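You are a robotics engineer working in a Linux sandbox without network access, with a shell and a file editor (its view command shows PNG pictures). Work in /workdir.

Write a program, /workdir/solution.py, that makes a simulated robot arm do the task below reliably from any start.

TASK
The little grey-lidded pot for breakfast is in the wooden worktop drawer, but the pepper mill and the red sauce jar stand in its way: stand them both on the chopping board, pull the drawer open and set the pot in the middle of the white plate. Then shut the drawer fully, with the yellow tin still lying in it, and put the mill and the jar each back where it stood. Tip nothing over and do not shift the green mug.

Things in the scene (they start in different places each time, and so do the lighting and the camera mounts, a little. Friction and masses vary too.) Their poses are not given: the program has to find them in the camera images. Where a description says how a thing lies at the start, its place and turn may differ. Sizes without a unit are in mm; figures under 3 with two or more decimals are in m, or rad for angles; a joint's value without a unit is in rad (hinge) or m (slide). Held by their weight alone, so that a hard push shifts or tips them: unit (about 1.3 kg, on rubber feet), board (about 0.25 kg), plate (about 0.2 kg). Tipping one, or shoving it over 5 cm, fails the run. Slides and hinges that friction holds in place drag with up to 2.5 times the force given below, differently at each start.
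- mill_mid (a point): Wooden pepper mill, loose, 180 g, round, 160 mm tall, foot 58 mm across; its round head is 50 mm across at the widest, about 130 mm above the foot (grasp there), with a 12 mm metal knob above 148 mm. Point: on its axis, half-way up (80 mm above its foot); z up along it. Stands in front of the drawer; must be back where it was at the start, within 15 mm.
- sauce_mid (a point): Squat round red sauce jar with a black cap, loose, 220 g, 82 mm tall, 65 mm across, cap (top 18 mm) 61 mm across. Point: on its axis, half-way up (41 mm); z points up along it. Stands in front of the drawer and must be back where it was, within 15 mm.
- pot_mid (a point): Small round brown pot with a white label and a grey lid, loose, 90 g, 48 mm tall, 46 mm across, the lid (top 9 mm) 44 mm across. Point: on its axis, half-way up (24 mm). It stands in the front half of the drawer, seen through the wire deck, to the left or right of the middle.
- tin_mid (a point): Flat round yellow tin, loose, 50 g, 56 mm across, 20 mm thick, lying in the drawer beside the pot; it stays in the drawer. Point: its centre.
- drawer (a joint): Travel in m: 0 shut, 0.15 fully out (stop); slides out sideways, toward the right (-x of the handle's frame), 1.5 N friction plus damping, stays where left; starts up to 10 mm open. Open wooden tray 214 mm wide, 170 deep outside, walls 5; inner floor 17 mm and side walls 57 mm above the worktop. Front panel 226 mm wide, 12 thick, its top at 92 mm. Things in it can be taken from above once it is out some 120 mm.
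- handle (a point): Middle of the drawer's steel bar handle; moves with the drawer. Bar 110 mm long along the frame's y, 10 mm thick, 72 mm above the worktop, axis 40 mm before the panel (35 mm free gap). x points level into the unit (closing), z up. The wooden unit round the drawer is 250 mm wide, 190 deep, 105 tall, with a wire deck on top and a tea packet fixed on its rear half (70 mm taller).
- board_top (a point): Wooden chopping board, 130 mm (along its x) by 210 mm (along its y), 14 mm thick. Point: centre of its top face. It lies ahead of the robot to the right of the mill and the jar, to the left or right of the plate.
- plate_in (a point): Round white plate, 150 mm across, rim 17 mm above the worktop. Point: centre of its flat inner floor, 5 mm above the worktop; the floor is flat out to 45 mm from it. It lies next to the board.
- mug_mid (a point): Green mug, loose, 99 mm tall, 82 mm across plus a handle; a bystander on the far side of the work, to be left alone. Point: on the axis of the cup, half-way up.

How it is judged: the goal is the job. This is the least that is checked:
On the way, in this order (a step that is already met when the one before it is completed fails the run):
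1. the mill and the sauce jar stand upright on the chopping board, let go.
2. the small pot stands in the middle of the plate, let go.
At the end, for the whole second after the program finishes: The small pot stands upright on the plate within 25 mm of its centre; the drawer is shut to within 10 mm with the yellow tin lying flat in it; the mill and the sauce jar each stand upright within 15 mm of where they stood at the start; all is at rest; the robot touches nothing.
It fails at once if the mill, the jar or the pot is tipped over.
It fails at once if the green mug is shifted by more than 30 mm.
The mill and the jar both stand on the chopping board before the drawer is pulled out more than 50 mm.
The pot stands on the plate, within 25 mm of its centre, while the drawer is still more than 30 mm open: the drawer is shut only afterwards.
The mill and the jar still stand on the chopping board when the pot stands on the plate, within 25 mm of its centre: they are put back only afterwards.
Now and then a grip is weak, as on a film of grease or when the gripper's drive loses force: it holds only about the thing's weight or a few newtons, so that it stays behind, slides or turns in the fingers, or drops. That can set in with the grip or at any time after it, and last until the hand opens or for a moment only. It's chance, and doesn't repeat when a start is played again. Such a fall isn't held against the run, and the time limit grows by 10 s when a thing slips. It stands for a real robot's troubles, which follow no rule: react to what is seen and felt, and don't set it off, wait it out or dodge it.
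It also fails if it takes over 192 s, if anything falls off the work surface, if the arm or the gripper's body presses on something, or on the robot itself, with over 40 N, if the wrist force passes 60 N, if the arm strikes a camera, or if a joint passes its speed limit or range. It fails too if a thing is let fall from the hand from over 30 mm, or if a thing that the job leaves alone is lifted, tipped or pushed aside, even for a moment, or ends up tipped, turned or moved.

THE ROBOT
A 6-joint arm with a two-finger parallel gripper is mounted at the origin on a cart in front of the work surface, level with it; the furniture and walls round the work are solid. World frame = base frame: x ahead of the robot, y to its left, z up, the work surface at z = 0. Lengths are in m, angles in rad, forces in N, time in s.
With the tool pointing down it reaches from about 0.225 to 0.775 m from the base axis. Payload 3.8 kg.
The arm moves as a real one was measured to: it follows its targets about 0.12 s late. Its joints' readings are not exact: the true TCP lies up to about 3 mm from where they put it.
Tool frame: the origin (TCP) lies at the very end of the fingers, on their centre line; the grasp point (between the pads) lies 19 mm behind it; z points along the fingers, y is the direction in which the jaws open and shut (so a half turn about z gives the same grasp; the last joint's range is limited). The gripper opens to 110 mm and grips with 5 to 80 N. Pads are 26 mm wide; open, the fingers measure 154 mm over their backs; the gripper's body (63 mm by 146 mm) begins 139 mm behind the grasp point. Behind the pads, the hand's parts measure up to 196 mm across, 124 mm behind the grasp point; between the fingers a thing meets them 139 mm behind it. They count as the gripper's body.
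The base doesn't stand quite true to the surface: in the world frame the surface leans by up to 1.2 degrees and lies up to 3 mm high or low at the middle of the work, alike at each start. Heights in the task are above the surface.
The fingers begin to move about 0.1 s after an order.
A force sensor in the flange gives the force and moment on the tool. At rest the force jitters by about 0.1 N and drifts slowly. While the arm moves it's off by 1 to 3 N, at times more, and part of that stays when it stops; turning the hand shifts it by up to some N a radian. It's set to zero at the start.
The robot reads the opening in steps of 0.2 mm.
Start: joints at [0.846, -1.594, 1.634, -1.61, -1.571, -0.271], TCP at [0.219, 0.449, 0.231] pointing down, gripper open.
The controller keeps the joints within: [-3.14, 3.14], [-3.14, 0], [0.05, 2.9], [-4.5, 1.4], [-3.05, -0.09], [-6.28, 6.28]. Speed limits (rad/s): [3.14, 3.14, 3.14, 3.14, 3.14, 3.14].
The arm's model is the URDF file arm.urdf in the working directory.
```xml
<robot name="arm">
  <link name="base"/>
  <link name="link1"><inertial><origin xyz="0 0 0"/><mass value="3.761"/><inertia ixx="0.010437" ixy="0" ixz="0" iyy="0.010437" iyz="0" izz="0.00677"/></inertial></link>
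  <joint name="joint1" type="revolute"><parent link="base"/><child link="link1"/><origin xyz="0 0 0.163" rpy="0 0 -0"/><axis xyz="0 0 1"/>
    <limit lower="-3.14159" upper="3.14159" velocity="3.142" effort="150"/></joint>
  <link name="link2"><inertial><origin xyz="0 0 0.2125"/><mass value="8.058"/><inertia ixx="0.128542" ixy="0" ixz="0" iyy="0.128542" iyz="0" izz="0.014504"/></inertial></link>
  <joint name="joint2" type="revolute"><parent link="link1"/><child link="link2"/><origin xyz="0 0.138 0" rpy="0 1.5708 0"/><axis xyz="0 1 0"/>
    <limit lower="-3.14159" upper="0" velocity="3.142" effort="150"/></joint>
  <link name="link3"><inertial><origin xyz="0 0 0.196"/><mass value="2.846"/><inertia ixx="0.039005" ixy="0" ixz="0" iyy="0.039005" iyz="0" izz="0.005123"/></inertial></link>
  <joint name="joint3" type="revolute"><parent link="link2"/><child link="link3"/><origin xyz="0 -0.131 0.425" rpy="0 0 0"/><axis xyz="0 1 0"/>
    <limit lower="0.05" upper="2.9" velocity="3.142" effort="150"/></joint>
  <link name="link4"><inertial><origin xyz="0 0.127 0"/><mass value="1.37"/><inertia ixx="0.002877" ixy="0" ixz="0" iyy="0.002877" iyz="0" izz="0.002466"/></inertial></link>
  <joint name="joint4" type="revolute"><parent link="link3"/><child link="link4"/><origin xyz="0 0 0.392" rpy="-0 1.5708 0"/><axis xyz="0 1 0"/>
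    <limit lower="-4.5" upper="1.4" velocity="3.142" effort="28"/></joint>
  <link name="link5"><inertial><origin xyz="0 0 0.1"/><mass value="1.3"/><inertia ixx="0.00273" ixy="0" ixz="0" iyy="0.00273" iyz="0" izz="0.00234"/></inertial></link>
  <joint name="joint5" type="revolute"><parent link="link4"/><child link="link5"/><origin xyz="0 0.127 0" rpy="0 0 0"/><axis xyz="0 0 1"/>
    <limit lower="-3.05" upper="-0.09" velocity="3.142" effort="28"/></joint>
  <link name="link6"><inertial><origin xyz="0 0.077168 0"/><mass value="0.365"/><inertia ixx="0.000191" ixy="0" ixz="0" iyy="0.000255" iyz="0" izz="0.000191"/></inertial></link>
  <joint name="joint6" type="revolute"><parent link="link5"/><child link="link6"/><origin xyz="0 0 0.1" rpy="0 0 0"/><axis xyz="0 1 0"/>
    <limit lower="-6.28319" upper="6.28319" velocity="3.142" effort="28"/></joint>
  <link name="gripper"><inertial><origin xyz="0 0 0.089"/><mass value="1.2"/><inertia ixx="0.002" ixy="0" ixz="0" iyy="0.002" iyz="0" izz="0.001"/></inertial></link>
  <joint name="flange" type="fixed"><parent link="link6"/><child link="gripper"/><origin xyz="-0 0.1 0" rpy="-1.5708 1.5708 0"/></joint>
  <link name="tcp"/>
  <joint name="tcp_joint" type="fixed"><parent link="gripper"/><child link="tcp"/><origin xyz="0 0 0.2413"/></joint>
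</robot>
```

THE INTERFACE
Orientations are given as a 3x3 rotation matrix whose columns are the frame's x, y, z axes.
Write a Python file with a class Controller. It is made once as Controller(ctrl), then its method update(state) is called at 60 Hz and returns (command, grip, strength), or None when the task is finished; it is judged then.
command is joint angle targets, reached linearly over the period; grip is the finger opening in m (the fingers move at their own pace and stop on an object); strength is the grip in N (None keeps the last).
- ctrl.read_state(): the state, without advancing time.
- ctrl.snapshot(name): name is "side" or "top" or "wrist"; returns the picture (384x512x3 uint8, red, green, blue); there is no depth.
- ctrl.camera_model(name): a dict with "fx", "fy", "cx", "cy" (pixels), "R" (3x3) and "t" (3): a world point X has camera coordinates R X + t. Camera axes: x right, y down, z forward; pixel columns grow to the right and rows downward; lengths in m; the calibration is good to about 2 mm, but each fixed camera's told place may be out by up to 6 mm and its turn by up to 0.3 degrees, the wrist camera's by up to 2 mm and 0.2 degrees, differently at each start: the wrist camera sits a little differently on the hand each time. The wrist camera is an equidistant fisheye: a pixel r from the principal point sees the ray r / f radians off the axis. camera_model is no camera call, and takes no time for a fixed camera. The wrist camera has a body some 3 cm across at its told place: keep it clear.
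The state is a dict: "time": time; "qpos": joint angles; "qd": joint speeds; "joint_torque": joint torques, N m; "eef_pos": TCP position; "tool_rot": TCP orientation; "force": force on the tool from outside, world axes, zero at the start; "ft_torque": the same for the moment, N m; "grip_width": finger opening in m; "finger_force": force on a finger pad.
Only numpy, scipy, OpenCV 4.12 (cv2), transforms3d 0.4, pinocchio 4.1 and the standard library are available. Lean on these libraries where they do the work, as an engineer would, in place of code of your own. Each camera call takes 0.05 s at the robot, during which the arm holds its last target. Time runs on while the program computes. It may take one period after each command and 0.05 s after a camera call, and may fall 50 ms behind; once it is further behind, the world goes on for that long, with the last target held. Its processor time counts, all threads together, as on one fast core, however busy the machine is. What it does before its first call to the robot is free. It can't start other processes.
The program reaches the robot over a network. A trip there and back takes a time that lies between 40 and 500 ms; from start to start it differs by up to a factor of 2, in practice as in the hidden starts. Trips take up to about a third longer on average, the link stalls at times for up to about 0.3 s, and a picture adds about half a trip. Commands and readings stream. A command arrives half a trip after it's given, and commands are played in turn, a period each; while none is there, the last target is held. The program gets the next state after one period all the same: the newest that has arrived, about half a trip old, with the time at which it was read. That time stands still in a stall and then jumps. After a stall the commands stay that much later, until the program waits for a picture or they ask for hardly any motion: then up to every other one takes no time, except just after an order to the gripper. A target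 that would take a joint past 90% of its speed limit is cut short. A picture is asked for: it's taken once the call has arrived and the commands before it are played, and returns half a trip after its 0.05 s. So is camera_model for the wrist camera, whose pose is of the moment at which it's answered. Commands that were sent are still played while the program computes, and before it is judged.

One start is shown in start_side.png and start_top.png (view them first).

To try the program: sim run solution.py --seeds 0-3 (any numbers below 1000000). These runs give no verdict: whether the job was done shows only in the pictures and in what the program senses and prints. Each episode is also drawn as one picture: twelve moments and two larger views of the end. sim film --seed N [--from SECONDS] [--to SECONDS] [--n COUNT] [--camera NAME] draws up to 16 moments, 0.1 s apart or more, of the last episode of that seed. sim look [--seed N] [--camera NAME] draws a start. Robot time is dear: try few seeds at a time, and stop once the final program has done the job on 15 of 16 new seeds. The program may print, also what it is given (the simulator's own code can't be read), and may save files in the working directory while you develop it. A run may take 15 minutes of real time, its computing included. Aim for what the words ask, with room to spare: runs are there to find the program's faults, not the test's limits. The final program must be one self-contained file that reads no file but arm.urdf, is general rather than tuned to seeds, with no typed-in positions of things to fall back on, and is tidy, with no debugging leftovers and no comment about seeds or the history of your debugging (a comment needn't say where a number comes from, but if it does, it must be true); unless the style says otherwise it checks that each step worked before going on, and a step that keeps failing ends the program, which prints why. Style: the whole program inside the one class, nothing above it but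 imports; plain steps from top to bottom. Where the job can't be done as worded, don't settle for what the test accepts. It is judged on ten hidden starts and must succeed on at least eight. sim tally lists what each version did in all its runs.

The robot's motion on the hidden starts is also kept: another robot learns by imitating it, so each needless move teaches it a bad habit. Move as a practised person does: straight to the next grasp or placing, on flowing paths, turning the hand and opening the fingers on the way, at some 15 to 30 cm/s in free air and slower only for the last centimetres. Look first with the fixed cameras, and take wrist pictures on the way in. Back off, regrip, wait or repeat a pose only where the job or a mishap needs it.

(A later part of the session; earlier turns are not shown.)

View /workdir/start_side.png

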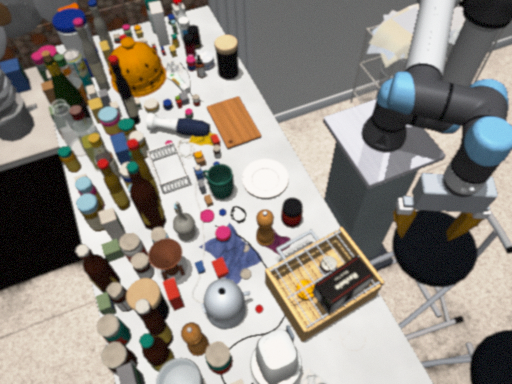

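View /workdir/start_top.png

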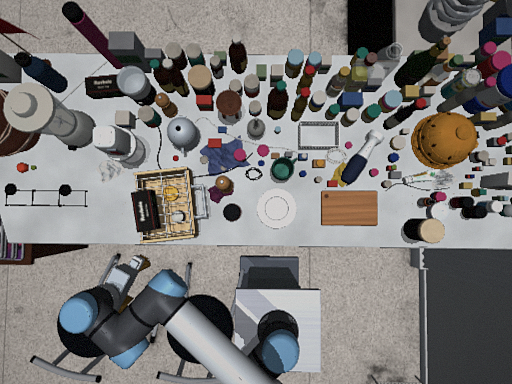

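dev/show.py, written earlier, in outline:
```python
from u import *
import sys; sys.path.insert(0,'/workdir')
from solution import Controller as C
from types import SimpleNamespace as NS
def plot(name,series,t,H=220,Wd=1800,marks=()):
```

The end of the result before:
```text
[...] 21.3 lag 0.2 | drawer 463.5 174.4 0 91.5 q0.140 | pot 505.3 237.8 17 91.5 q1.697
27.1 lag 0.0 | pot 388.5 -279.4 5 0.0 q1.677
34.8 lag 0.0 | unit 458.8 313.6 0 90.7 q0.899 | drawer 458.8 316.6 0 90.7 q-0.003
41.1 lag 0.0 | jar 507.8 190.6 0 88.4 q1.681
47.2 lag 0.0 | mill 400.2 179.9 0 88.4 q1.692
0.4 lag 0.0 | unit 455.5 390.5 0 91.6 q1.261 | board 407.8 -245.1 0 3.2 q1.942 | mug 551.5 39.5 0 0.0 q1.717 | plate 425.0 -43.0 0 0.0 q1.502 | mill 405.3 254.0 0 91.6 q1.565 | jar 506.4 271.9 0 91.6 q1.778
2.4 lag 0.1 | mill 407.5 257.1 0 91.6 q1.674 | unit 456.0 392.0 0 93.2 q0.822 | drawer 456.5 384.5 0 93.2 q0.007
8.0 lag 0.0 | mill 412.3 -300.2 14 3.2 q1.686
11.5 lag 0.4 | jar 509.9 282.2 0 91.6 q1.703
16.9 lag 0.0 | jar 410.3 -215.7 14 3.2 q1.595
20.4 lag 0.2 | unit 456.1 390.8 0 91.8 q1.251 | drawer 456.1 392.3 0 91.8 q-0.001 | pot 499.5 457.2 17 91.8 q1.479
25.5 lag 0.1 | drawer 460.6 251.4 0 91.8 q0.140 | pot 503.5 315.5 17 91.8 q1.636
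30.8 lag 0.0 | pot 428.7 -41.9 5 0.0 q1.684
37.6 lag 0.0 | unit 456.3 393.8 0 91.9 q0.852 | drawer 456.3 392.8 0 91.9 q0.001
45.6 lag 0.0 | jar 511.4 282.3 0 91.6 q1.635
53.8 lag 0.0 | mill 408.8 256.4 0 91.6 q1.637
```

```bash
cd /workdir/dev; cat > cal.py <<'E'
from show import *
from scipy.optimize import minimize
c=C.__new__(C); c.shapes=C.make_shapes()
def L(x0,x1,ys,z,n): return np.array([(x,y,z,1,0,0) for y in ys for x in np.linspace(x0,x1,n)])
def X(xs,y0,y1,z,n): return np.array([(x,y,z,0,1,0) for x in xs for y in np.linspace(y0,y1,n)])
def mk(p): return C.make_view(p['img'],p['R'],p['t'],p['lens'],p['fish'])
def sc(v,out,poses):
    c.shapes['x']=NS(outline=out); return c.outline_score(v,'x',np.atleast_2d(poses))
def model(m):
    return np.vstack([L(.02,.085,np.linspace(-m[0],m[0],7),m[1],8),X((.01,m[2]),-.1,.1,m[3],20),L(.005,.185,(-m[4],m[4]),m[5],20),L(.005,.185,(-m[6],m[6]),m[5],20)])
def best(v,out,p,wide=False):
    for st,n,k in ([(.002,4,5)] if wide else [])+[(.001,2,3),(.0005,2,3),(.00025,2,3)]:
        g=c.area(p,st*n,st*n,st,np.arange(-k,k+1)*st*6); s=sc(v,out,g); p=g[np.argmax(s)]
    return p,s.max()
if __name__=='__main__':
  V=[]
  for s in range(6):
    r=get(s); u=[q for p in r.pics for n,q,e in p['fits'] if n=='unit' and p['fish']][1]
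    for i,p in enumerate(r.pics):
        if p['fish'] and p['hand'][1]>.15 and p['hand'][2]>.1: V.append([s,i,mk(p),u])
  m=np.array([.1,.104,.095,.1,.125,.1,.115])
  for it in range(4):
    for v in V: v[3],e=best(v[2],model(m),v[3],it==0); v[4:]=[e]
    if it in(0,3):
        for v in V: print(v[0],v[1],v[3][:2]*1e3,f'{np.degrees(v[3][3]):.2f} {v[4]:.2f}')
    for k in range(7):
        ds=np.arange(-.005,.0051,.0005); t=[]
        for d in ds:
            mm=m.copy(); mm[k]+=d; o=model(mm); t.append(np.mean([sc(v[2],o,c.area(v[3],.001,.001,.001)).max() for v in V]))
        m[k]+=ds[np.argmax(t)]
    print(m,max(t))
E
OPENBLAS_NUM_THREADS=1 python3 cal.py
```

```text
0 1 [452.1012 337.4107] 89.68 0.46
0 3 [452.799  333.4191] 92.52 0.30
0 5 [450.8736 338.6761] 89.51 0.42
0 6 [452.6235 338.6586] 89.68 0.46
0 10 [448.0292 332.2231] 86.25 0.29
1 1 [464.5024 364.5545] 95.90 0.36
1 3 [467.6785 359.3675] 97.19 0.28
1 5 [467.8851 374.928 ] 97.96 0.38
1 6 [468.9197 370.2786] 98.31 0.43
1 10 [468.515  362.6476] 103.29 0.20
2 1 [443.377  327.3702] 90.00 0.49
2 3 [444.7084 323.7007] 90.09 0.32
2 5 [443.6183 332.1089] 89.91 0.39
2 6 [448.841  327.6165] 91.29 0.49
2 10 [445.3284 321.7093] 92.15 0.31
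3 1 [459.5036 345.1881] 91.69 0.34
3 3 [464.823  345.1414] 98.74 0.24
3 5 [462.8206 354.4552] 94.27 0.41
3 6 [460.2508 354.9663] 95.47 0.44
3 7 [461.1545 353.3254] 95.04 0.44
3 11 [458.9345 344.675 ] 92.72 0.24
4 1 [456.9158 310.5622] 90.20 0.41
4 3 [456.4291 309.7753] 90.46 0.32
4 5 [458.7744 315.5763] 90.46 0.44
4 6 [459.3022 314.6106] 91.23 0.54
4 10 [455.7308 307.5252] 89.86 0.28
5 1 [454.0775 383.9688] 91.58 0.38
5 3 [454.3288 383.9791] 91.92 0.38
5 5 [456.0006 394.2879] 91.66 0.45
5 6 [455.0487 392.7686] 92.44 0.48
5 10 [453.5485 385.6792] 91.40 0.26
[0.0995 0.103  0.096  0.1025 0.1255 0.1035 0.116 ] 0.40755683
[0.101  0.0985 0.0955 0.1035 0.125  0.1035 0.116 ] 0.432478
[0.101  0.0985 0.0955 0.1035 0.125  0.1035 0.116 ] 0.44281453
0 1 [450.8556 337.6638] 89.68 0.55
0 3 [450.2548 335.1108] 89.68 0.38
0 5 [449.6215 338.433 ] 89.43 0.44
0 6 [450.6249 338.9158] 89.68 0.59
0 10 [450.0256 336.6407] 89.34 0.36
1 1 [466.8913 365.5619] 97.79 0.45
1 3 [467.5705 358.1051] 98.48 0.37
1 5 [466.7848 373.7598] 97.96 0.42
1 6 [468.5309 369.4555] 98.91 0.57
1 10 [466.3475 365.5036] 99.94 0.25
2 1 [445.1277 326.6224] 90.26 0.53
2 3 [443.4641 322.4466] 90.17 0.38
2 5 [442.6175 330.6059] 90.00 0.46
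2 6 [448.3416 327.6015] 91.38 0.62
2 10 [442.8749 318.1355] 89.91 0.41
3 1 [461.2882 350.0293] 94.61 0.40
3 3 [462.2878 347.0561] 96.42 0.27
3 5 [462.1673 353.1511] 94.44 0.43
3 6 [461.3628 353.8216] 95.04 0.56
3 7 [461.8483 351.1305] 94.61 0.58
3 11 [461.8593 341.585 ] 94.70 0.34
4 1 [456.4175 310.0574] 90.03 0.42
4 3 [456.6831 309.2758] 90.63 0.33
4 5 [458.2927 313.5663] 90.54 0.46
4 6 [459.3238 313.6086] 91.15 0.60
4 10 [455.7298 306.5192] 90.29 0.35
5 1 [454.108  382.9693] 91.92 0.45
5 3 [453.8369 383.7087] 91.66 0.45
5 5 [454.7979 392.4981] 91.58 0.44
5 6 [454.3326 391.9913] 92.09 0.59
5 10 [453.3301 384.4179] 91.75 0.34
[0.101  0.0985 0.0955 0.1035 0.125  0.1035 0.116 ] 0.44505036
```

```bash
cd /workdir/dev; cat > a5.py <<'E'
from cal import *
l=[]
for s,U in ((1,np.array([.467,.370,0,np.radians(98)])),(2,np.array([.443,.328,0,np.radians(90)]))):
  r=get(s)
  for i in (1,3,5,6,8):
    p=r.pics[i]; xs=np.arange(.13,-.07,-.0005); ys=np.arange(.14,-.04,-.0005)
    P=np.stack(np.broadcast_arrays(xs[:,None],-ys[None],.1),-1)
    u_,v_=C.project(NS(R=p['R'],t=p['t'],lens=p['lens'],fisheye=True),P.reshape(-1,3),U[None])
    o=cv2.remap(p['img'],u_.reshape(P.shape[:2]),v_.reshape(P.shape[:2]),cv2.INTER_CUBIC)
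    for k in range(20,400,20): cv2.line(o,(0,k),(20,k),(255,0,0)); cv2.line(o,(340,k),(360,k),(255,0,0)); cv2.putText(o,str(130-k//2),(20,k+4),0,.35,(255,0,0))
    for k in range(0,360,40): cv2.line(o,(k,0),(k,10),(255,0,0)); cv2.putText(o,str(140-k//2),(k,20),0,.35,(255,0,0))
    cam=-p['R'].T@p['t']; print(s,i,cam)
    l.append(o)
save('w.png',tile(l,5))
E
python3 a5.py
```

View /workdir/dev/w.png

```text
1 1 [0.5251 0.3208 0.411 ]
1 3 [0.4207 0.3069 0.3461]
1 5 [0.5533 0.3335 0.353 ]
1 6 [0.5216 0.3764 0.3461]
1 8 [0.5523 0.342  0.2781]
2 1 [0.5104 0.2863 0.4111]
2 3 [0.3989 0.2799 0.3462]
2 5 [0.5223 0.2765 0.3531]
2 6 [0.4957 0.3555 0.3461]
2 8 [0.5248 0.2909 0.2782]
```

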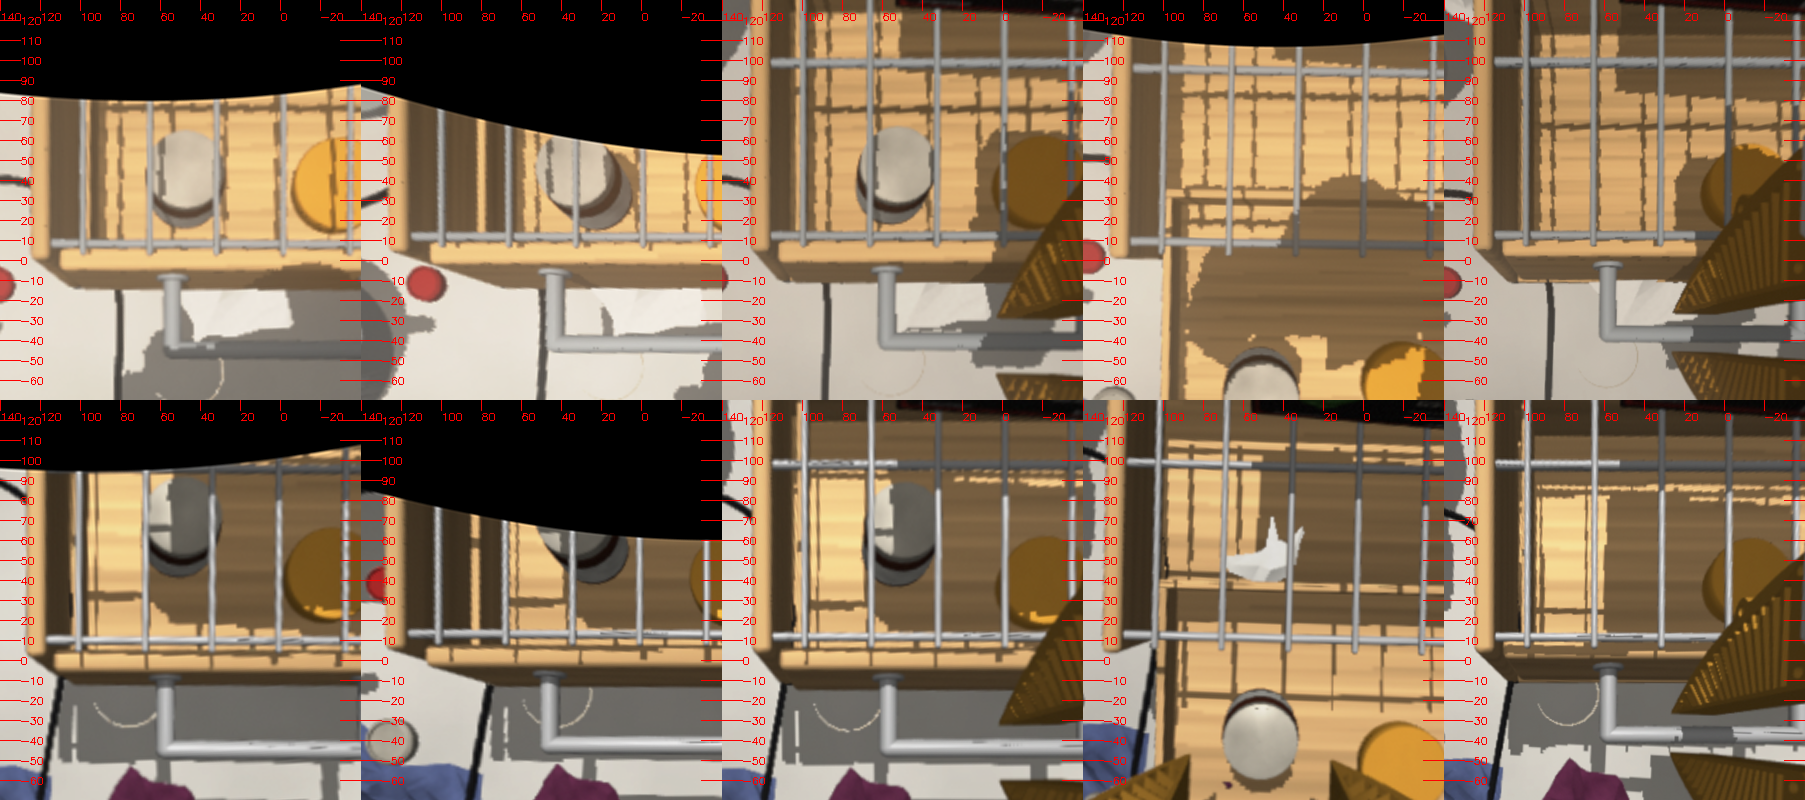

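```bash
cd /workdir/dev; cat > cal2.py <<'E'
from cal import *
def two(a,h): return np.r_[np.subtract(a,h),np.add(a,h)]
def model(m):
    return np.vstack([L(.02,.085,two(np.linspace(-m[0],m[0],7),m[7]),m[1],4),X(two([.0095,m[2]],m[8]),-.1,.1,m[3],12),L(.005,.185,(-m[4],m[4]),m[5],14),L(.005,.185,(-m[6],m[6]),m[5],14)])
def best(v,out,p,wide=False):
    if wide:
        soft=NS(**vars(v)); soft.edges=cv2.GaussianBlur(v.edges,(0,0),1.5)
        g=c.area(p,.008,.008,.002,np.arange(-3,4)*.016); p=g[np.argmax(sc(soft,out,g))]
    for st,n,k in [(.001,2,2),(.0005,2,2),(.00025,2,2)]:
        g=c.area(p,st*n,st*n,st,np.arange(-k,k+1)*st*8); s=sc(v,out,g); p=g[np.argmax(s)]
    return p,s.max()
if __name__=='__main__':
  V=[]
  for s in range(6):
    r=get(s); u=[q for p in r.pics for n,q,e in p['fits'] if n=='unit' and p['fish']][1]
    for i,p in enumerate(r.pics):
        if p['fish'] and p['hand'][1]>.22 and (i in(5,6) or p['hand'][2]<.06 and abs(p['hand'][3])<.5): V.append([s,i,mk(p),u])
  m=np.array([.1,.102,.0955,.1,.125,.103,.116,.0015,.0025])
  for it in range(4):
    for v in V: v[3],e=best(v[2],model(m),v[3],it==0); v[4:]=[e]
    if it in(0,3):
        for v in V: print(v[0],v[1],v[3][:2]*1e3,f'{np.degrees(v[3][3]):.2f} {v[4]:.2f}')
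    for k in range(9):
        ds=np.arange(-.004,.0041,.0005)/(1 if k<7 else 4); t=[]
        for d in ds:
            mm=m.copy(); mm[k]+=d; o=model(mm); t.append(np.mean([sc(v[2],o,c.area(v[3],.001,.001,.0005)).max() for v in V]))
        m[k]+=ds[np.argmax(t)]
    print(m,max(t))
  # drawer
  def dm(d): return np.vstack([X(two([-.04],d[0]),-.045,.045,.072,12),L(-.03,-.01,two([-d[1],d[1]],d[2]),.072,3),X((d[3],d[4]),-.105,.105,.092,12)])
  d=np.array([.005,.055,.0045,0,.012]); W=[v for v in V if v[1]!=6]; ts=np.arange(-.01,.016,.00025)
  for it in range(2):
    for k in range(5):
        ds=np.arange(-.003,.0031,.0005); t=[]
        for e in ds:
            dd=d.copy(); dd[k]+=e; o=dm(dd); t.append(np.mean([sc(v[2],o,np.array([C.offset(v[3],-x) for x in ts])).max() for v in W]))
        d[k]+=ds[np.argmax(t)]
    print(d,max(t))
  for v in W:
    s=sc(v[2],dm(d),np.array([C.offset(v[3],-x) for x in ts])); print(v[0],v[1],f'{ts[np.argmax(s)]*1e3:.2f} {s.max():.2f} {s[abs(ts-ts[np.argmax(s)])>.003].max():.2f}')
E
OPENBLAS_NUM_THREADS=1 python3 cal2.py
```

```text
0 5 [448.6192 338.4486] 88.97 0.43
0 6 [451.3765 338.1681] 90.00 0.54
0 8 [448.6252 337.4484] 89.08 0.41
1 5 [466.6915 372.9505] 98.14 0.42
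1 6 [468.1513 368.638 ] 98.94 0.54
1 8 [465.8772 373.3397] 98.02 0.41
2 5 [442.3688 326.8604] 90.23 0.41
2 6 [447.5458 328.2843] 91.26 0.57
2 8 [441.946  330.5274] 90.34 0.38
3 5 [461.4579 352.5953] 94.35 0.40
3 6 [461.3818 353.5944] 94.81 0.52
3 9 [461.2275 352.3281] 94.47 0.37
4 5 [457.509  316.5617] 90.23 0.44
4 6 [458.5221 315.8458] 90.92 0.51
4 8 [457.2725 315.8153] 90.34 0.38
5 5 [454.7997 392.2305] 91.49 0.42
5 6 [454.2674 393.7341] 92.41 0.54
5 8 [454.3116 392.2308] 91.49 0.36
[0.1    0.1025 0.0955 0.1    0.1255 0.103  0.1165 0.0014 0.0018] 0.46096456
[0.1    0.1025 0.0955 0.1    0.1255 0.1025 0.1165 0.0014 0.0016] 0.46344206
[0.1    0.1025 0.0955 0.1    0.1255 0.1025 0.1165 0.0014 0.0016] 0.46358517
0 5 [448.8757 338.9451] 89.20 0.45
0 6 [451.3765 338.4181] 90.00 0.58
0 8 [448.6297 337.6984] 89.08 0.42
1 5 [466.6561 373.198 ] 98.25 0.42
1 6 [468.1125 368.885 ] 98.94 0.55
1 8 [465.8413 373.5871] 98.14 0.42
2 5 [442.1198 326.6094] 90.11 0.40
2 6 [447.7793 329.0396] 91.49 0.59
2 8 [441.6945 330.7759] 90.11 0.40
3 5 [461.4004 353.3431] 94.35 0.42
3 6 [461.4027 353.3453] 94.93 0.56
3 9 [461.247  352.0788] 94.47 0.39
4 5 [457.508  316.8112] 90.23 0.44
4 6 [458.7681 316.0997] 91.15 0.54
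4 8 [457.021  316.0638] 90.23 0.38
5 5 [454.7912 392.4804] 91.83 0.44
5 6 [454.2464 394.2337] 92.41 0.57
5 8 [454.3041 392.4807] 91.60 0.38
[0.1    0.1025 0.0955 0.1    0.1255 0.1025 0.1165 0.0014 0.0016] 0.4635858
[0.005  0.0555 0.0045 0.     0.01  ] 0.44526717
[0.005  0.0555 0.0045 0.     0.01  ] 0.44526717
0 5 8.50 0.41 0.35
0 8 0.25 0.42 0.26
1 5 2.75 0.49 0.45
1 8 0.00 0.44 0.24
2 5 1.00 0.48 0.35
2 8 0.00 0.42 0.26
3 5 1.50 0.39 0.29
3 9 0.50 0.42 0.27
4 5 5.25 0.42 0.38
4 8 -0.75 0.46 0.29
5 5 0.00 0.47 0.34
5 8 -0.25 0.51 0.32
```

```bash
cd /workdir/dev; cat > dr.py <<'E'
from show import *
for s in sys.argv[1:]:
    r=get(s); N=np.array(r.N)
    for key in('open_drawer','shut_drawer'):
        i=np.array([j for j,n in enumerate(r.N) if n.startswith(key+'/follow')]); i=i[:np.r_[np.where(np.diff(i)>1)[0],len(i)-1][0]+1]
        a=r.T[i[0],3]+np.pi/2; ax=np.array([np.cos(a),np.sin(a),0]); la=np.array([-ax[1],ax[0],0])
        j=max(k for k in range(i[0]) if 'close_on' not in r.N[k])+8
        F=r.F-r.F[j-3:j+3].mean(0); idx=np.arange(j+4,i[-1]+22 if key[0]=='o' else i[-1]+110,10)
        print(s,key,f'yaw {np.degrees(a):.2f}'); np.set_printoptions(precision=1,linewidth=200)
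        for nm,v in(('ax',F@ax),('lat',F@la),('z',F[:,2]),('w',r.W*1e3),('pos',(r.P[:,:3]-r.P[j,:3])@ax*1e3)): print('   ',nm.ljust(3),np.array([v[k-4:k+5].mean() for k in idx]))
E
python3 dr.py 0 1 2 3 4 5
```

```text
0 open_drawer yaw 89.43
    ax  [ 0.  -0.3 -1.3  1.   4.   3.   3.3  3.8  2.5  2.8  2.8  2.1  0.5]
    lat [ 0.   0.2  0.2 -0.2  0.4  3.3  3.7  4.9  4.6  4.2  3.8  3.3  0.4]
    z   [ 0.7  1.   1.2  0.4 -0.5  0.4  1.9  1.4  0.8  0.8  1.7  1.5  0.8]
    w   [23.4 14.8  7.7  7.7  7.7  7.7  7.7  7.7  7.7  7.7  7.7  8.8 21.8]
    pos [   0.     0.1   -0.1   -0.3   -6.7  -28.   -54.3  -80.5 -104.9 -121.4 -130.  -133.5 -134.4]
0 shut_drawer yaw 89.43
    ax  [-0.1 -0.6 -1.8 -2.  -2.1 -3.8 -5.2 -3.4 -3.4 -3.4 -3.2 -3.2 -3.5 -3.3 -3.5 -3.6 -4.3 -7.9 -9.9 -9.7 -3.4 -1.1]
    lat [ 0.4  1.4  1.4  1.7  1.6  1.8  1.4 -0.7 -2.7 -1.8 -3.2 -3.5 -3.3 -3.5 -3.6 -3.4 -3.3 -2.3 -0.3  0.2  0.9  1.2]
    z   [-0.1 -0.1  0.   0.3  0.4  0.7 -0.3 -0.9 -1.3 -1.1 -1.1 -1.  -0.2 -0.8 -0.9 -0.8 -0.3  1.4  2.7  3.   1.  -0.3]
    w   [24.  22.8 13.2  7.7  7.7  7.7  7.7  7.7  7.7  7.7  7.7  7.7  7.7  7.7  7.7  7.7  7.7  7.7  7.9  7.9 13.  24. ]
    pos [  0.1   0.4   0.4   0.3   0.3   0.9  10.8  34.   60.4  85.8 110.  125.5 134.1 137.2 138.3 138.8 139.8 140.2 140.8 141.3 141.4 141.8]
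1 open_drawer yaw 99.17
    ax  [ 0.1 -1.1 -2.4  0.2  5.2  4.6  4.1  3.8  3.8  3.2  3.3  3.5  0.4]
    lat [-0.   0.   0.1 -0.4  0.7  4.2  2.9  3.4  1.8  1.7  2.2  2.6 -0.4]
    z   [ 0.5  0.7  1.1  0.5 -0.4  0.9  1.4  0.2 -0.5  0.1  0.2  0.5  0.6]
    w   [23.2 14.3  7.9  7.8  7.9  7.9  7.7  7.7  7.7  7.7  7.7  7.7 19.1]
    pos [   0.    -0.    -0.3   -0.4   -6.8  -27.2  -54.2  -80.4 -106.4 -125.  -135.5 -140.3 -141.7]
1 shut_drawer yaw 99.17
    ax  [ 0.3  0.  -0.  -2.  -5.1 -5.1 -4.  -3.6 -2.7 -3.5 -3.9 -3.6 -3.9 -3.8 -4.  -4.1 -4.2 -6.7 -7.7 -8.1 -6.8 -1.8]
    lat [-0.1 -0.   0.2  0.4  0.3 -3.  -2.5 -2.3 -3.7 -3.7 -3.8 -3.8 -3.9 -4.2 -4.2 -4.1 -4.  -2.3 -1.  -0.3 -0.5 -0.3]
    z   [ 0.3  1.   1.1  1.5  0.9  0.5 -1.  -0.3 -0.3  0.3  0.1  0.5  0.4  0.6  0.4  0.5  0.6  1.9  3.   3.3  3.   1.5]
    w   [23.1 13.5  7.7  7.7  7.7  7.7  7.7  7.7  7.7  7.7  7.7  7.7  7.7  7.7  7.7  7.7  7.7  7.9  7.9  7.9  7.9 13.2]
    pos [  0.    0.    0.    0.2   7.5  28.8  55.4  82.2 107.3 124.4 133.7 137.7 138.9 139.7 140.5 141.3 142.2 142.7 143.3 144.1 144.5 144.5]
2 open_drawer yaw 92.41
    ax  [ 0.1 -0.2 -0.7 -0.3  3.3  4.6  4.8  3.7  2.5  2.4  2.2  2.6  1.6]
    lat [0.  0.2 0.5 0.3 0.9 5.9 4.9 4.4 4.2 3.9 4.1 3.3 1.5]
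    z   [0.4 0.6 1.  0.8 0.5 1.8 1.9 0.3 0.7 0.4 1.1 0.9 0.9]
    w   [23.  12.9  7.9  7.9  7.9  7.9  7.9  7.9  7.9  7.9  7.9  7.9 12.1]
    pos [   0.     0.1   -0.1   -0.1   -3.7  -13.9  -40.   -66.2  -93.1 -116.  -129.2 -136.5 -138.9]
2 shut_drawer yaw 92.41
    ax  [-0.   0.2  1.5  1.5  1.6  1.5 -2.  -4.5 -4.1 -3.3 -2.9 -1.8 -1.6 -2.4 -2.4 -2.5 -2.5 -2.6 -2.6 -2.5 -2.7 -2.7 -4.6]
    lat [ 0.   0.1  0.6  0.4  0.2  0.2  0.2 -1.2 -3.4 -3.4 -3.1 -3.9 -4.3 -4.2 -4.4 -4.3 -4.4 -4.6 -4.6 -4.3 -4.3 -4.5 -4.2]
    z   [ 0.4  0.9  0.9  1.   1.   1.1  1.5 -0.1 -0.6 -1.1 -1.  -0.5  0.1  0.3  0.2  0.1  0.3  0.1  0.1  0.3  0.3  0.2  0.9]
    w   [23.9 16.5 10.3  9.   7.9  7.9  7.9  7.9  7.9  7.9  7.9  7.9  7.9  7.9  7.9  7.9  7.9  7.9  7.9  7.9  7.9  7.9  7.9]
    pos [ -0.    0.    0.    0.1   0.2   0.2   0.7  10.5  33.5  59.6  86.7 111.2 127.1 134.6 139.  140.3 141.1 141.9 142.8 143.6 144.4 145.3 145.9]
3 open_drawer yaw 94.35
    ax  [-0.3 -0.5 -3.3 -2.8  4.8  4.2  3.3  4.7  4.1  3.3  3.1  2.9  1.5]
    lat [ 0.   0.3  0.7  0.6 -0.1  1.3  1.8  4.6  2.9  3.9  3.5  3.6  2.6]
    z   [ 0.4  1.4  1.7  1.8 -0.6 -0.1  0.5  1.8  1.7  0.2  1.2  1.2  1.2]
    w   [23.9 17.4  7.9  7.7  7.7  7.7  7.7  7.7  7.7  7.7  7.7  7.7 11.1]
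    pos [   0.     0.1   -0.2   -0.3   -2.3  -18.   -42.1  -68.9  -94.4 -117.8 -131.3 -137.9 -140.3]
3 shut_drawer yaw 94.35
    ax  [-0.8 -1.1 -4.4 -3.5 -5.1 -6.2 -5.  -5.1 -5.2 -4.1 -4.2 -4.8 -4.5 -4.7 -5.4 -8.2 -8.9 -7.8 -2.9 -1.  -1.1 -1.2]
    lat [-0.2 -0.4 -0.3 -0.1 -0.1  0.3 -1.3 -0.9 -2.4 -3.6 -4.  -5.  -4.9 -4.8 -4.2 -2.3 -1.  -1.2 -0.7 -0.4 -0.4 -0.3]
    z   [0.1 1.  1.3 1.3 1.3 1.2 1.6 0.6 0.  0.4 0.8 0.8 0.7 0.5 0.8 2.1 3.  2.7 1.3 0.7 0.9 0.3]
    w   [24.  18.6  8.7  7.5  7.5  7.5  7.5  7.5  7.5  7.5  7.5  7.5  7.5  7.5  7.5  7.5  7.5  7.5 12.8 19.3 24.  24. ]
    pos [  0.    0.   -0.3  -0.3   0.4  10.   33.1  59.1  86.1 111.2 124.4 133.  136.1 137.1 137.9 138.5 139.1 139.2 139.4 139.6 139.8 139.8]
4 open_drawer yaw 91.49
    ax  [-0.1 -0.2 -1.2  0.7  5.7  4.3  3.5  3.7  3.6  3.1  2.8  3.2  0.3]
    lat [-0.3 -0.2 -0.1 -0.4  1.1  3.4  3.3  3.5  3.3  2.8  2.6  2.7 -0.2]
    z   [ 0.4  0.5  0.9  0.6 -0.3  1.9 -0.6  0.1 -0.2 -0.3  0.5  0.2  0.2]
    w   [23.4 13.7  7.9  7.9  7.9  7.9  7.9  7.8  7.7  7.7  7.7  7.7 19.7]
    pos [   0.     0.1   -0.1   -0.2   -6.2  -26.5  -52.3  -79.7 -105.4 -124.  -134.1 -138.9 -140.2]
4 shut_drawer yaw 91.49
    ax  [-0.5 -1.2 -3.2 -3.2 -4.8 -6.5 -5.  -5.3 -4.3 -4.4 -4.3 -4.3 -4.2 -4.4 -4.3 -4.5 -4.6 -4.7 -4.6 -4.4 -4.6 -4.4]
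    lat [-0.2  0.   0.1  0.1 -0.2 -1.9 -2.1 -2.3 -2.3 -3.6 -3.7 -4.  -4.1 -3.9 -4.2 -3.6 -4.  -4.3 -4.1 -4.  -4.4 -4.8]
    z   [ 0.4  1.6  2.   1.9  1.8  1.4 -0.1  0.4  0.9  0.2  0.9  1.   0.9  0.9  1.2  1.2  1.2  1.1  1.1  1.2  1.3  0.9]
    w   [24.  18.1  8.2  7.7  7.7  7.7  7.7  7.7  7.7  7.9  7.9  7.9  7.9  7.9  7.9  7.9  7.9  7.9  7.9  7.9  7.9  7.9]
    pos [  0.    0.   -0.3  -0.3   1.2  14.   38.5  64.2  91.5 113.7 126.9 133.7 136.  136.9 137.8 138.6 139.5 140.3 141.1 142.  142.8 143.2]
5 open_drawer yaw 91.83
    ax  [0.4 0.1 1.2 1.8 3.6 4.4 3.9 2.7 2.9 2.  2.5 2.1 1.6]
    lat [0.1 0.6 0.5 0.3 0.3 1.5 4.2 4.4 3.8 3.5 3.6 3.9 3.2]
    z   [ 0.1  0.1 -0.1 -0.1 -0.9 -1.   0.8 -0.5 -0.3 -1.  -1.1 -0.6 -0.2]
    w   [23.7 15.8  7.7  7.7  7.7  7.7  7.7  7.7  7.7  7.7  7.7  7.7  9.4]
    pos [   0.     0.1    0.2    0.2   -3.6  -19.5  -46.5  -72.4  -99.8 -122.4 -134.8 -141.3 -143.8]
5 shut_drawer yaw 91.83
    ax  [-0.5 -1.3 -1.8 -2.3 -2.3 -3.9 -3.5 -2.8 -3.8 -2.6 -1.7 -2.5 -2.3 -2.7 -2.6 -2.6 -2.5 -2.4 -2.5 -3.6 -6.8 -7.5]
    lat [ 0.7  0.4  0.7  0.6  0.7  0.3  0.6 -1.8 -3.  -3.  -3.  -3.6 -3.7 -3.7 -3.7 -3.9 -3.7 -3.8 -3.9 -3.5 -1.7 -0.3]
    z   [ 0.4  0.8  1.1  1.2  1.5  1.6  0.2  0.1  0.2 -0.1  0.1  0.5  0.8  0.8  0.7  0.6  0.7  0.9  1.   1.3  3.   3.7]
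    w   [23.9 16.8  7.8  7.7  7.7  7.7  7.7  7.7  7.7  7.7  7.7  7.7  7.7  7.7  7.7  7.7  7.7  7.7  7.7  7.7  7.7  7.7]
    pos [  0.   -0.   -0.1  -0.1   1.6  10.2  29.2  56.3  81.9 108.  123.5 131.9 135.7 136.8 137.7 138.5 139.3 140.2 141.  141.8 142.2 142.9]
```

```bash
cd /workdir/dev; cat > a6.py <<'E'
from cal2 import *
m=np.array([.1,.1025,.0955,.1,.1255,.1025,.1165,.0014,.0016])
for s in range(6):
    r=get(s); top=mk(r.pics[0]); F={}
    for n,q,e in r.pics[0]['fits']:
        if n not in F or e>F[n][1]: F[n]=(q,e)
    bt,_=best(top,c.shapes['board'].outline,F['board'][0],True)
    bw,e=best(mk(r.pics[2]),c.shapes['board'].outline,r.pics[2]['at']['board'],True)
    ut,_=best(top,model(m),F['unit'][0],True)
    uw,_=best(mk(r.pics[5]),model(m),r.pics[6]['at']['unit'],True)
    j1,_=c.fit(mk(r.pics[1]),'jar',r.pics[1]['at']['jar'],.016); j2=r.pics[4]['at']['jar']; j2=[f for f in r.pics[3]['fits']][0][1]
    k=[p for p in r.pics if abs(p['hand'][2]-.025)<.005][0]; pl,e2=c.fit(mk(k),'plate',k['at']['plate'],.012); pt=k['fits'][0][1]
    print(s,f'board top {np.degrees(bt[3]):.2f} wrist {np.degrees(bw[3]):.2f} ({e:.2f})',(bw-r.pics[2]['at']['board'])[:2]*1e3,f'unit top {np.degrees(ut[3]):.2f} wrist {np.degrees(uw[3]):.2f}', 'jar',(j2-j1)[:2]*1e3, (j1-r.pics[2]['hand']*0-r.pics[1]['hand'])[:2]*1e3,'pot-plate',(pt-pl)[:2]*1e3,f'{e2:.2f}')
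    print('   widths',[round(r.W[i]*1e3,1) for i in range(1,len(r.N)) if 'carry' in r.N[i] and 'carry' not in r.N[i-1]])
    for i in range(1,len(r.N)):
        if 'let_go' in r.N[i] and 'let_go' not in r.N[i-1]:
            b=np.median(r.F[i-120:i-40,2]); k=i-30+np.argmax(r.F[i-30:i+30,2]-b>1.5); print(f'      touch {1e3*r.P[k,2]:.1f} end {1e3*r.T[i,2]:.1f} peak {r.F[i-30:i+40,2].max()-b:.1f}',end='')
    print()
E
OPENBLAS_NUM_THREADS=1 python3 a6.py
```

```text
0 board top -1.15 wrist 0.23 (0.64) [ 2.7456 -1.045 ] unit top 88.40 wrist 89.20 jar [ 1.749  -0.0595] [104.749  -0.829] pot-plate [ 2.75 -0.25] 1.34
   widths [np.float64(45.3), np.float64(60.5), np.float64(43.6), np.float64(60.7), np.float64(45.3)]
      touch 121.9 end 121.2 peak 6.9      touch 50.9 end 50.3 peak 7.1      touch 24.5 end 23.1 peak 17.0      touch 37.2 end 36.8 peak 5.6      touch 108.2 end 107.7 peak 8.5
1 board top 1.95 wrist 3.09 (0.58) [ 0.4136 -4.9835] unit top 94.47 wrist 98.25 jar [-3.8938  3.0558] [-98.8157  -9.3042] pot-plate [ 1.75 -3.75] 1.21
   widths [np.float64(45.3), np.float64(60.7), np.float64(43.6), np.float64(60.7), np.float64(45.3)]
      touch 122.0 end 121.6 peak 6.7      touch 50.9 end 50.2 peak 8.2      touch 24.5 end 23.5 peak 11.3      touch 37.1 end 36.8 peak 6.5      touch 108.2 end 107.7 peak 5.3
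2 board top 3.67 wrist 4.24 (0.62) [0.5716 3.0559] unit top 88.85 wrist 90.23 jar [-4.1456  3.1427] [-105.4826   -0.619 ] pot-plate [-2.    0.75] 1.32
   widths [np.float64(45.8), np.float64(59.6), np.float64(43.6), np.float64(59.6), np.float64(45.8)]
      touch 121.9 end 121.3 peak 9.7      touch 50.9 end 50.2 peak 9.8      touch 24.7 end 23.7 peak 5.1      touch 37.2 end 36.8 peak 5.5      touch 108.0 end 107.8 peak 5.2
3 board top 0.92 wrist 1.49 (0.60) [-1.7438 -0.2759] unit top 93.09 wrist 94.35 jar [ 3.0091 -0.0877] [111.1856  10.1328] pot-plate [-0.75 -3.75] 1.18
   widths [np.float64(45.8), np.float64(59.8), np.float64(43.6), np.float64(43.3), np.float64(59.6), np.float64(45.1)]
      touch 122.0 end 121.5 peak 8.2      touch 51.0 end 50.2 peak 10.6      touch 24.6 end 23.5 peak 11.6      touch 37.1 end 36.8 peak 5.0      touch 108.3 end 107.8 peak 6.1
4 board top -0.80 wrist 1.49 (0.57) [ 1.9137 -2.7817] unit top 88.05 wrist 90.11 jar [2.506  0.1799] [111.5877   9.4529] pot-plate [-5.75 -0.75] 1.13
   widths [np.float64(45.8), np.float64(59.8), np.float64(43.6), np.float64(59.6), np.float64(45.8)]
      touch 122.0 end 121.4 peak 6.6      touch 50.9 end 50.3 peak 10.5      touch 24.6 end 23.8 peak 10.0      touch 37.2 end 36.8 peak 6.1      touch 108.2 end 107.8 peak 6.8
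5 board top 3.21 wrist 4.70 (0.60) [ 2.8704 -6.3291] unit top 92.06 wrist 91.83 jar [2.485  0.5698] [102.0646  27.5807] pot-plate [1.25 3.  ] 1.19
   widths [np.float64(45.3), np.float64(59.6), np.float64(43.6), np.float64(59.6), np.float64(45.3)]
      touch 121.9 end 121.1 peak 9.7      touch 51.0 end 50.4 peak 6.4      touch 24.6 end 23.4 peak 13.2      touch 37.2 end 37.0 peak 4.6      touch 108.2 end 108.0 peak 4.9
```

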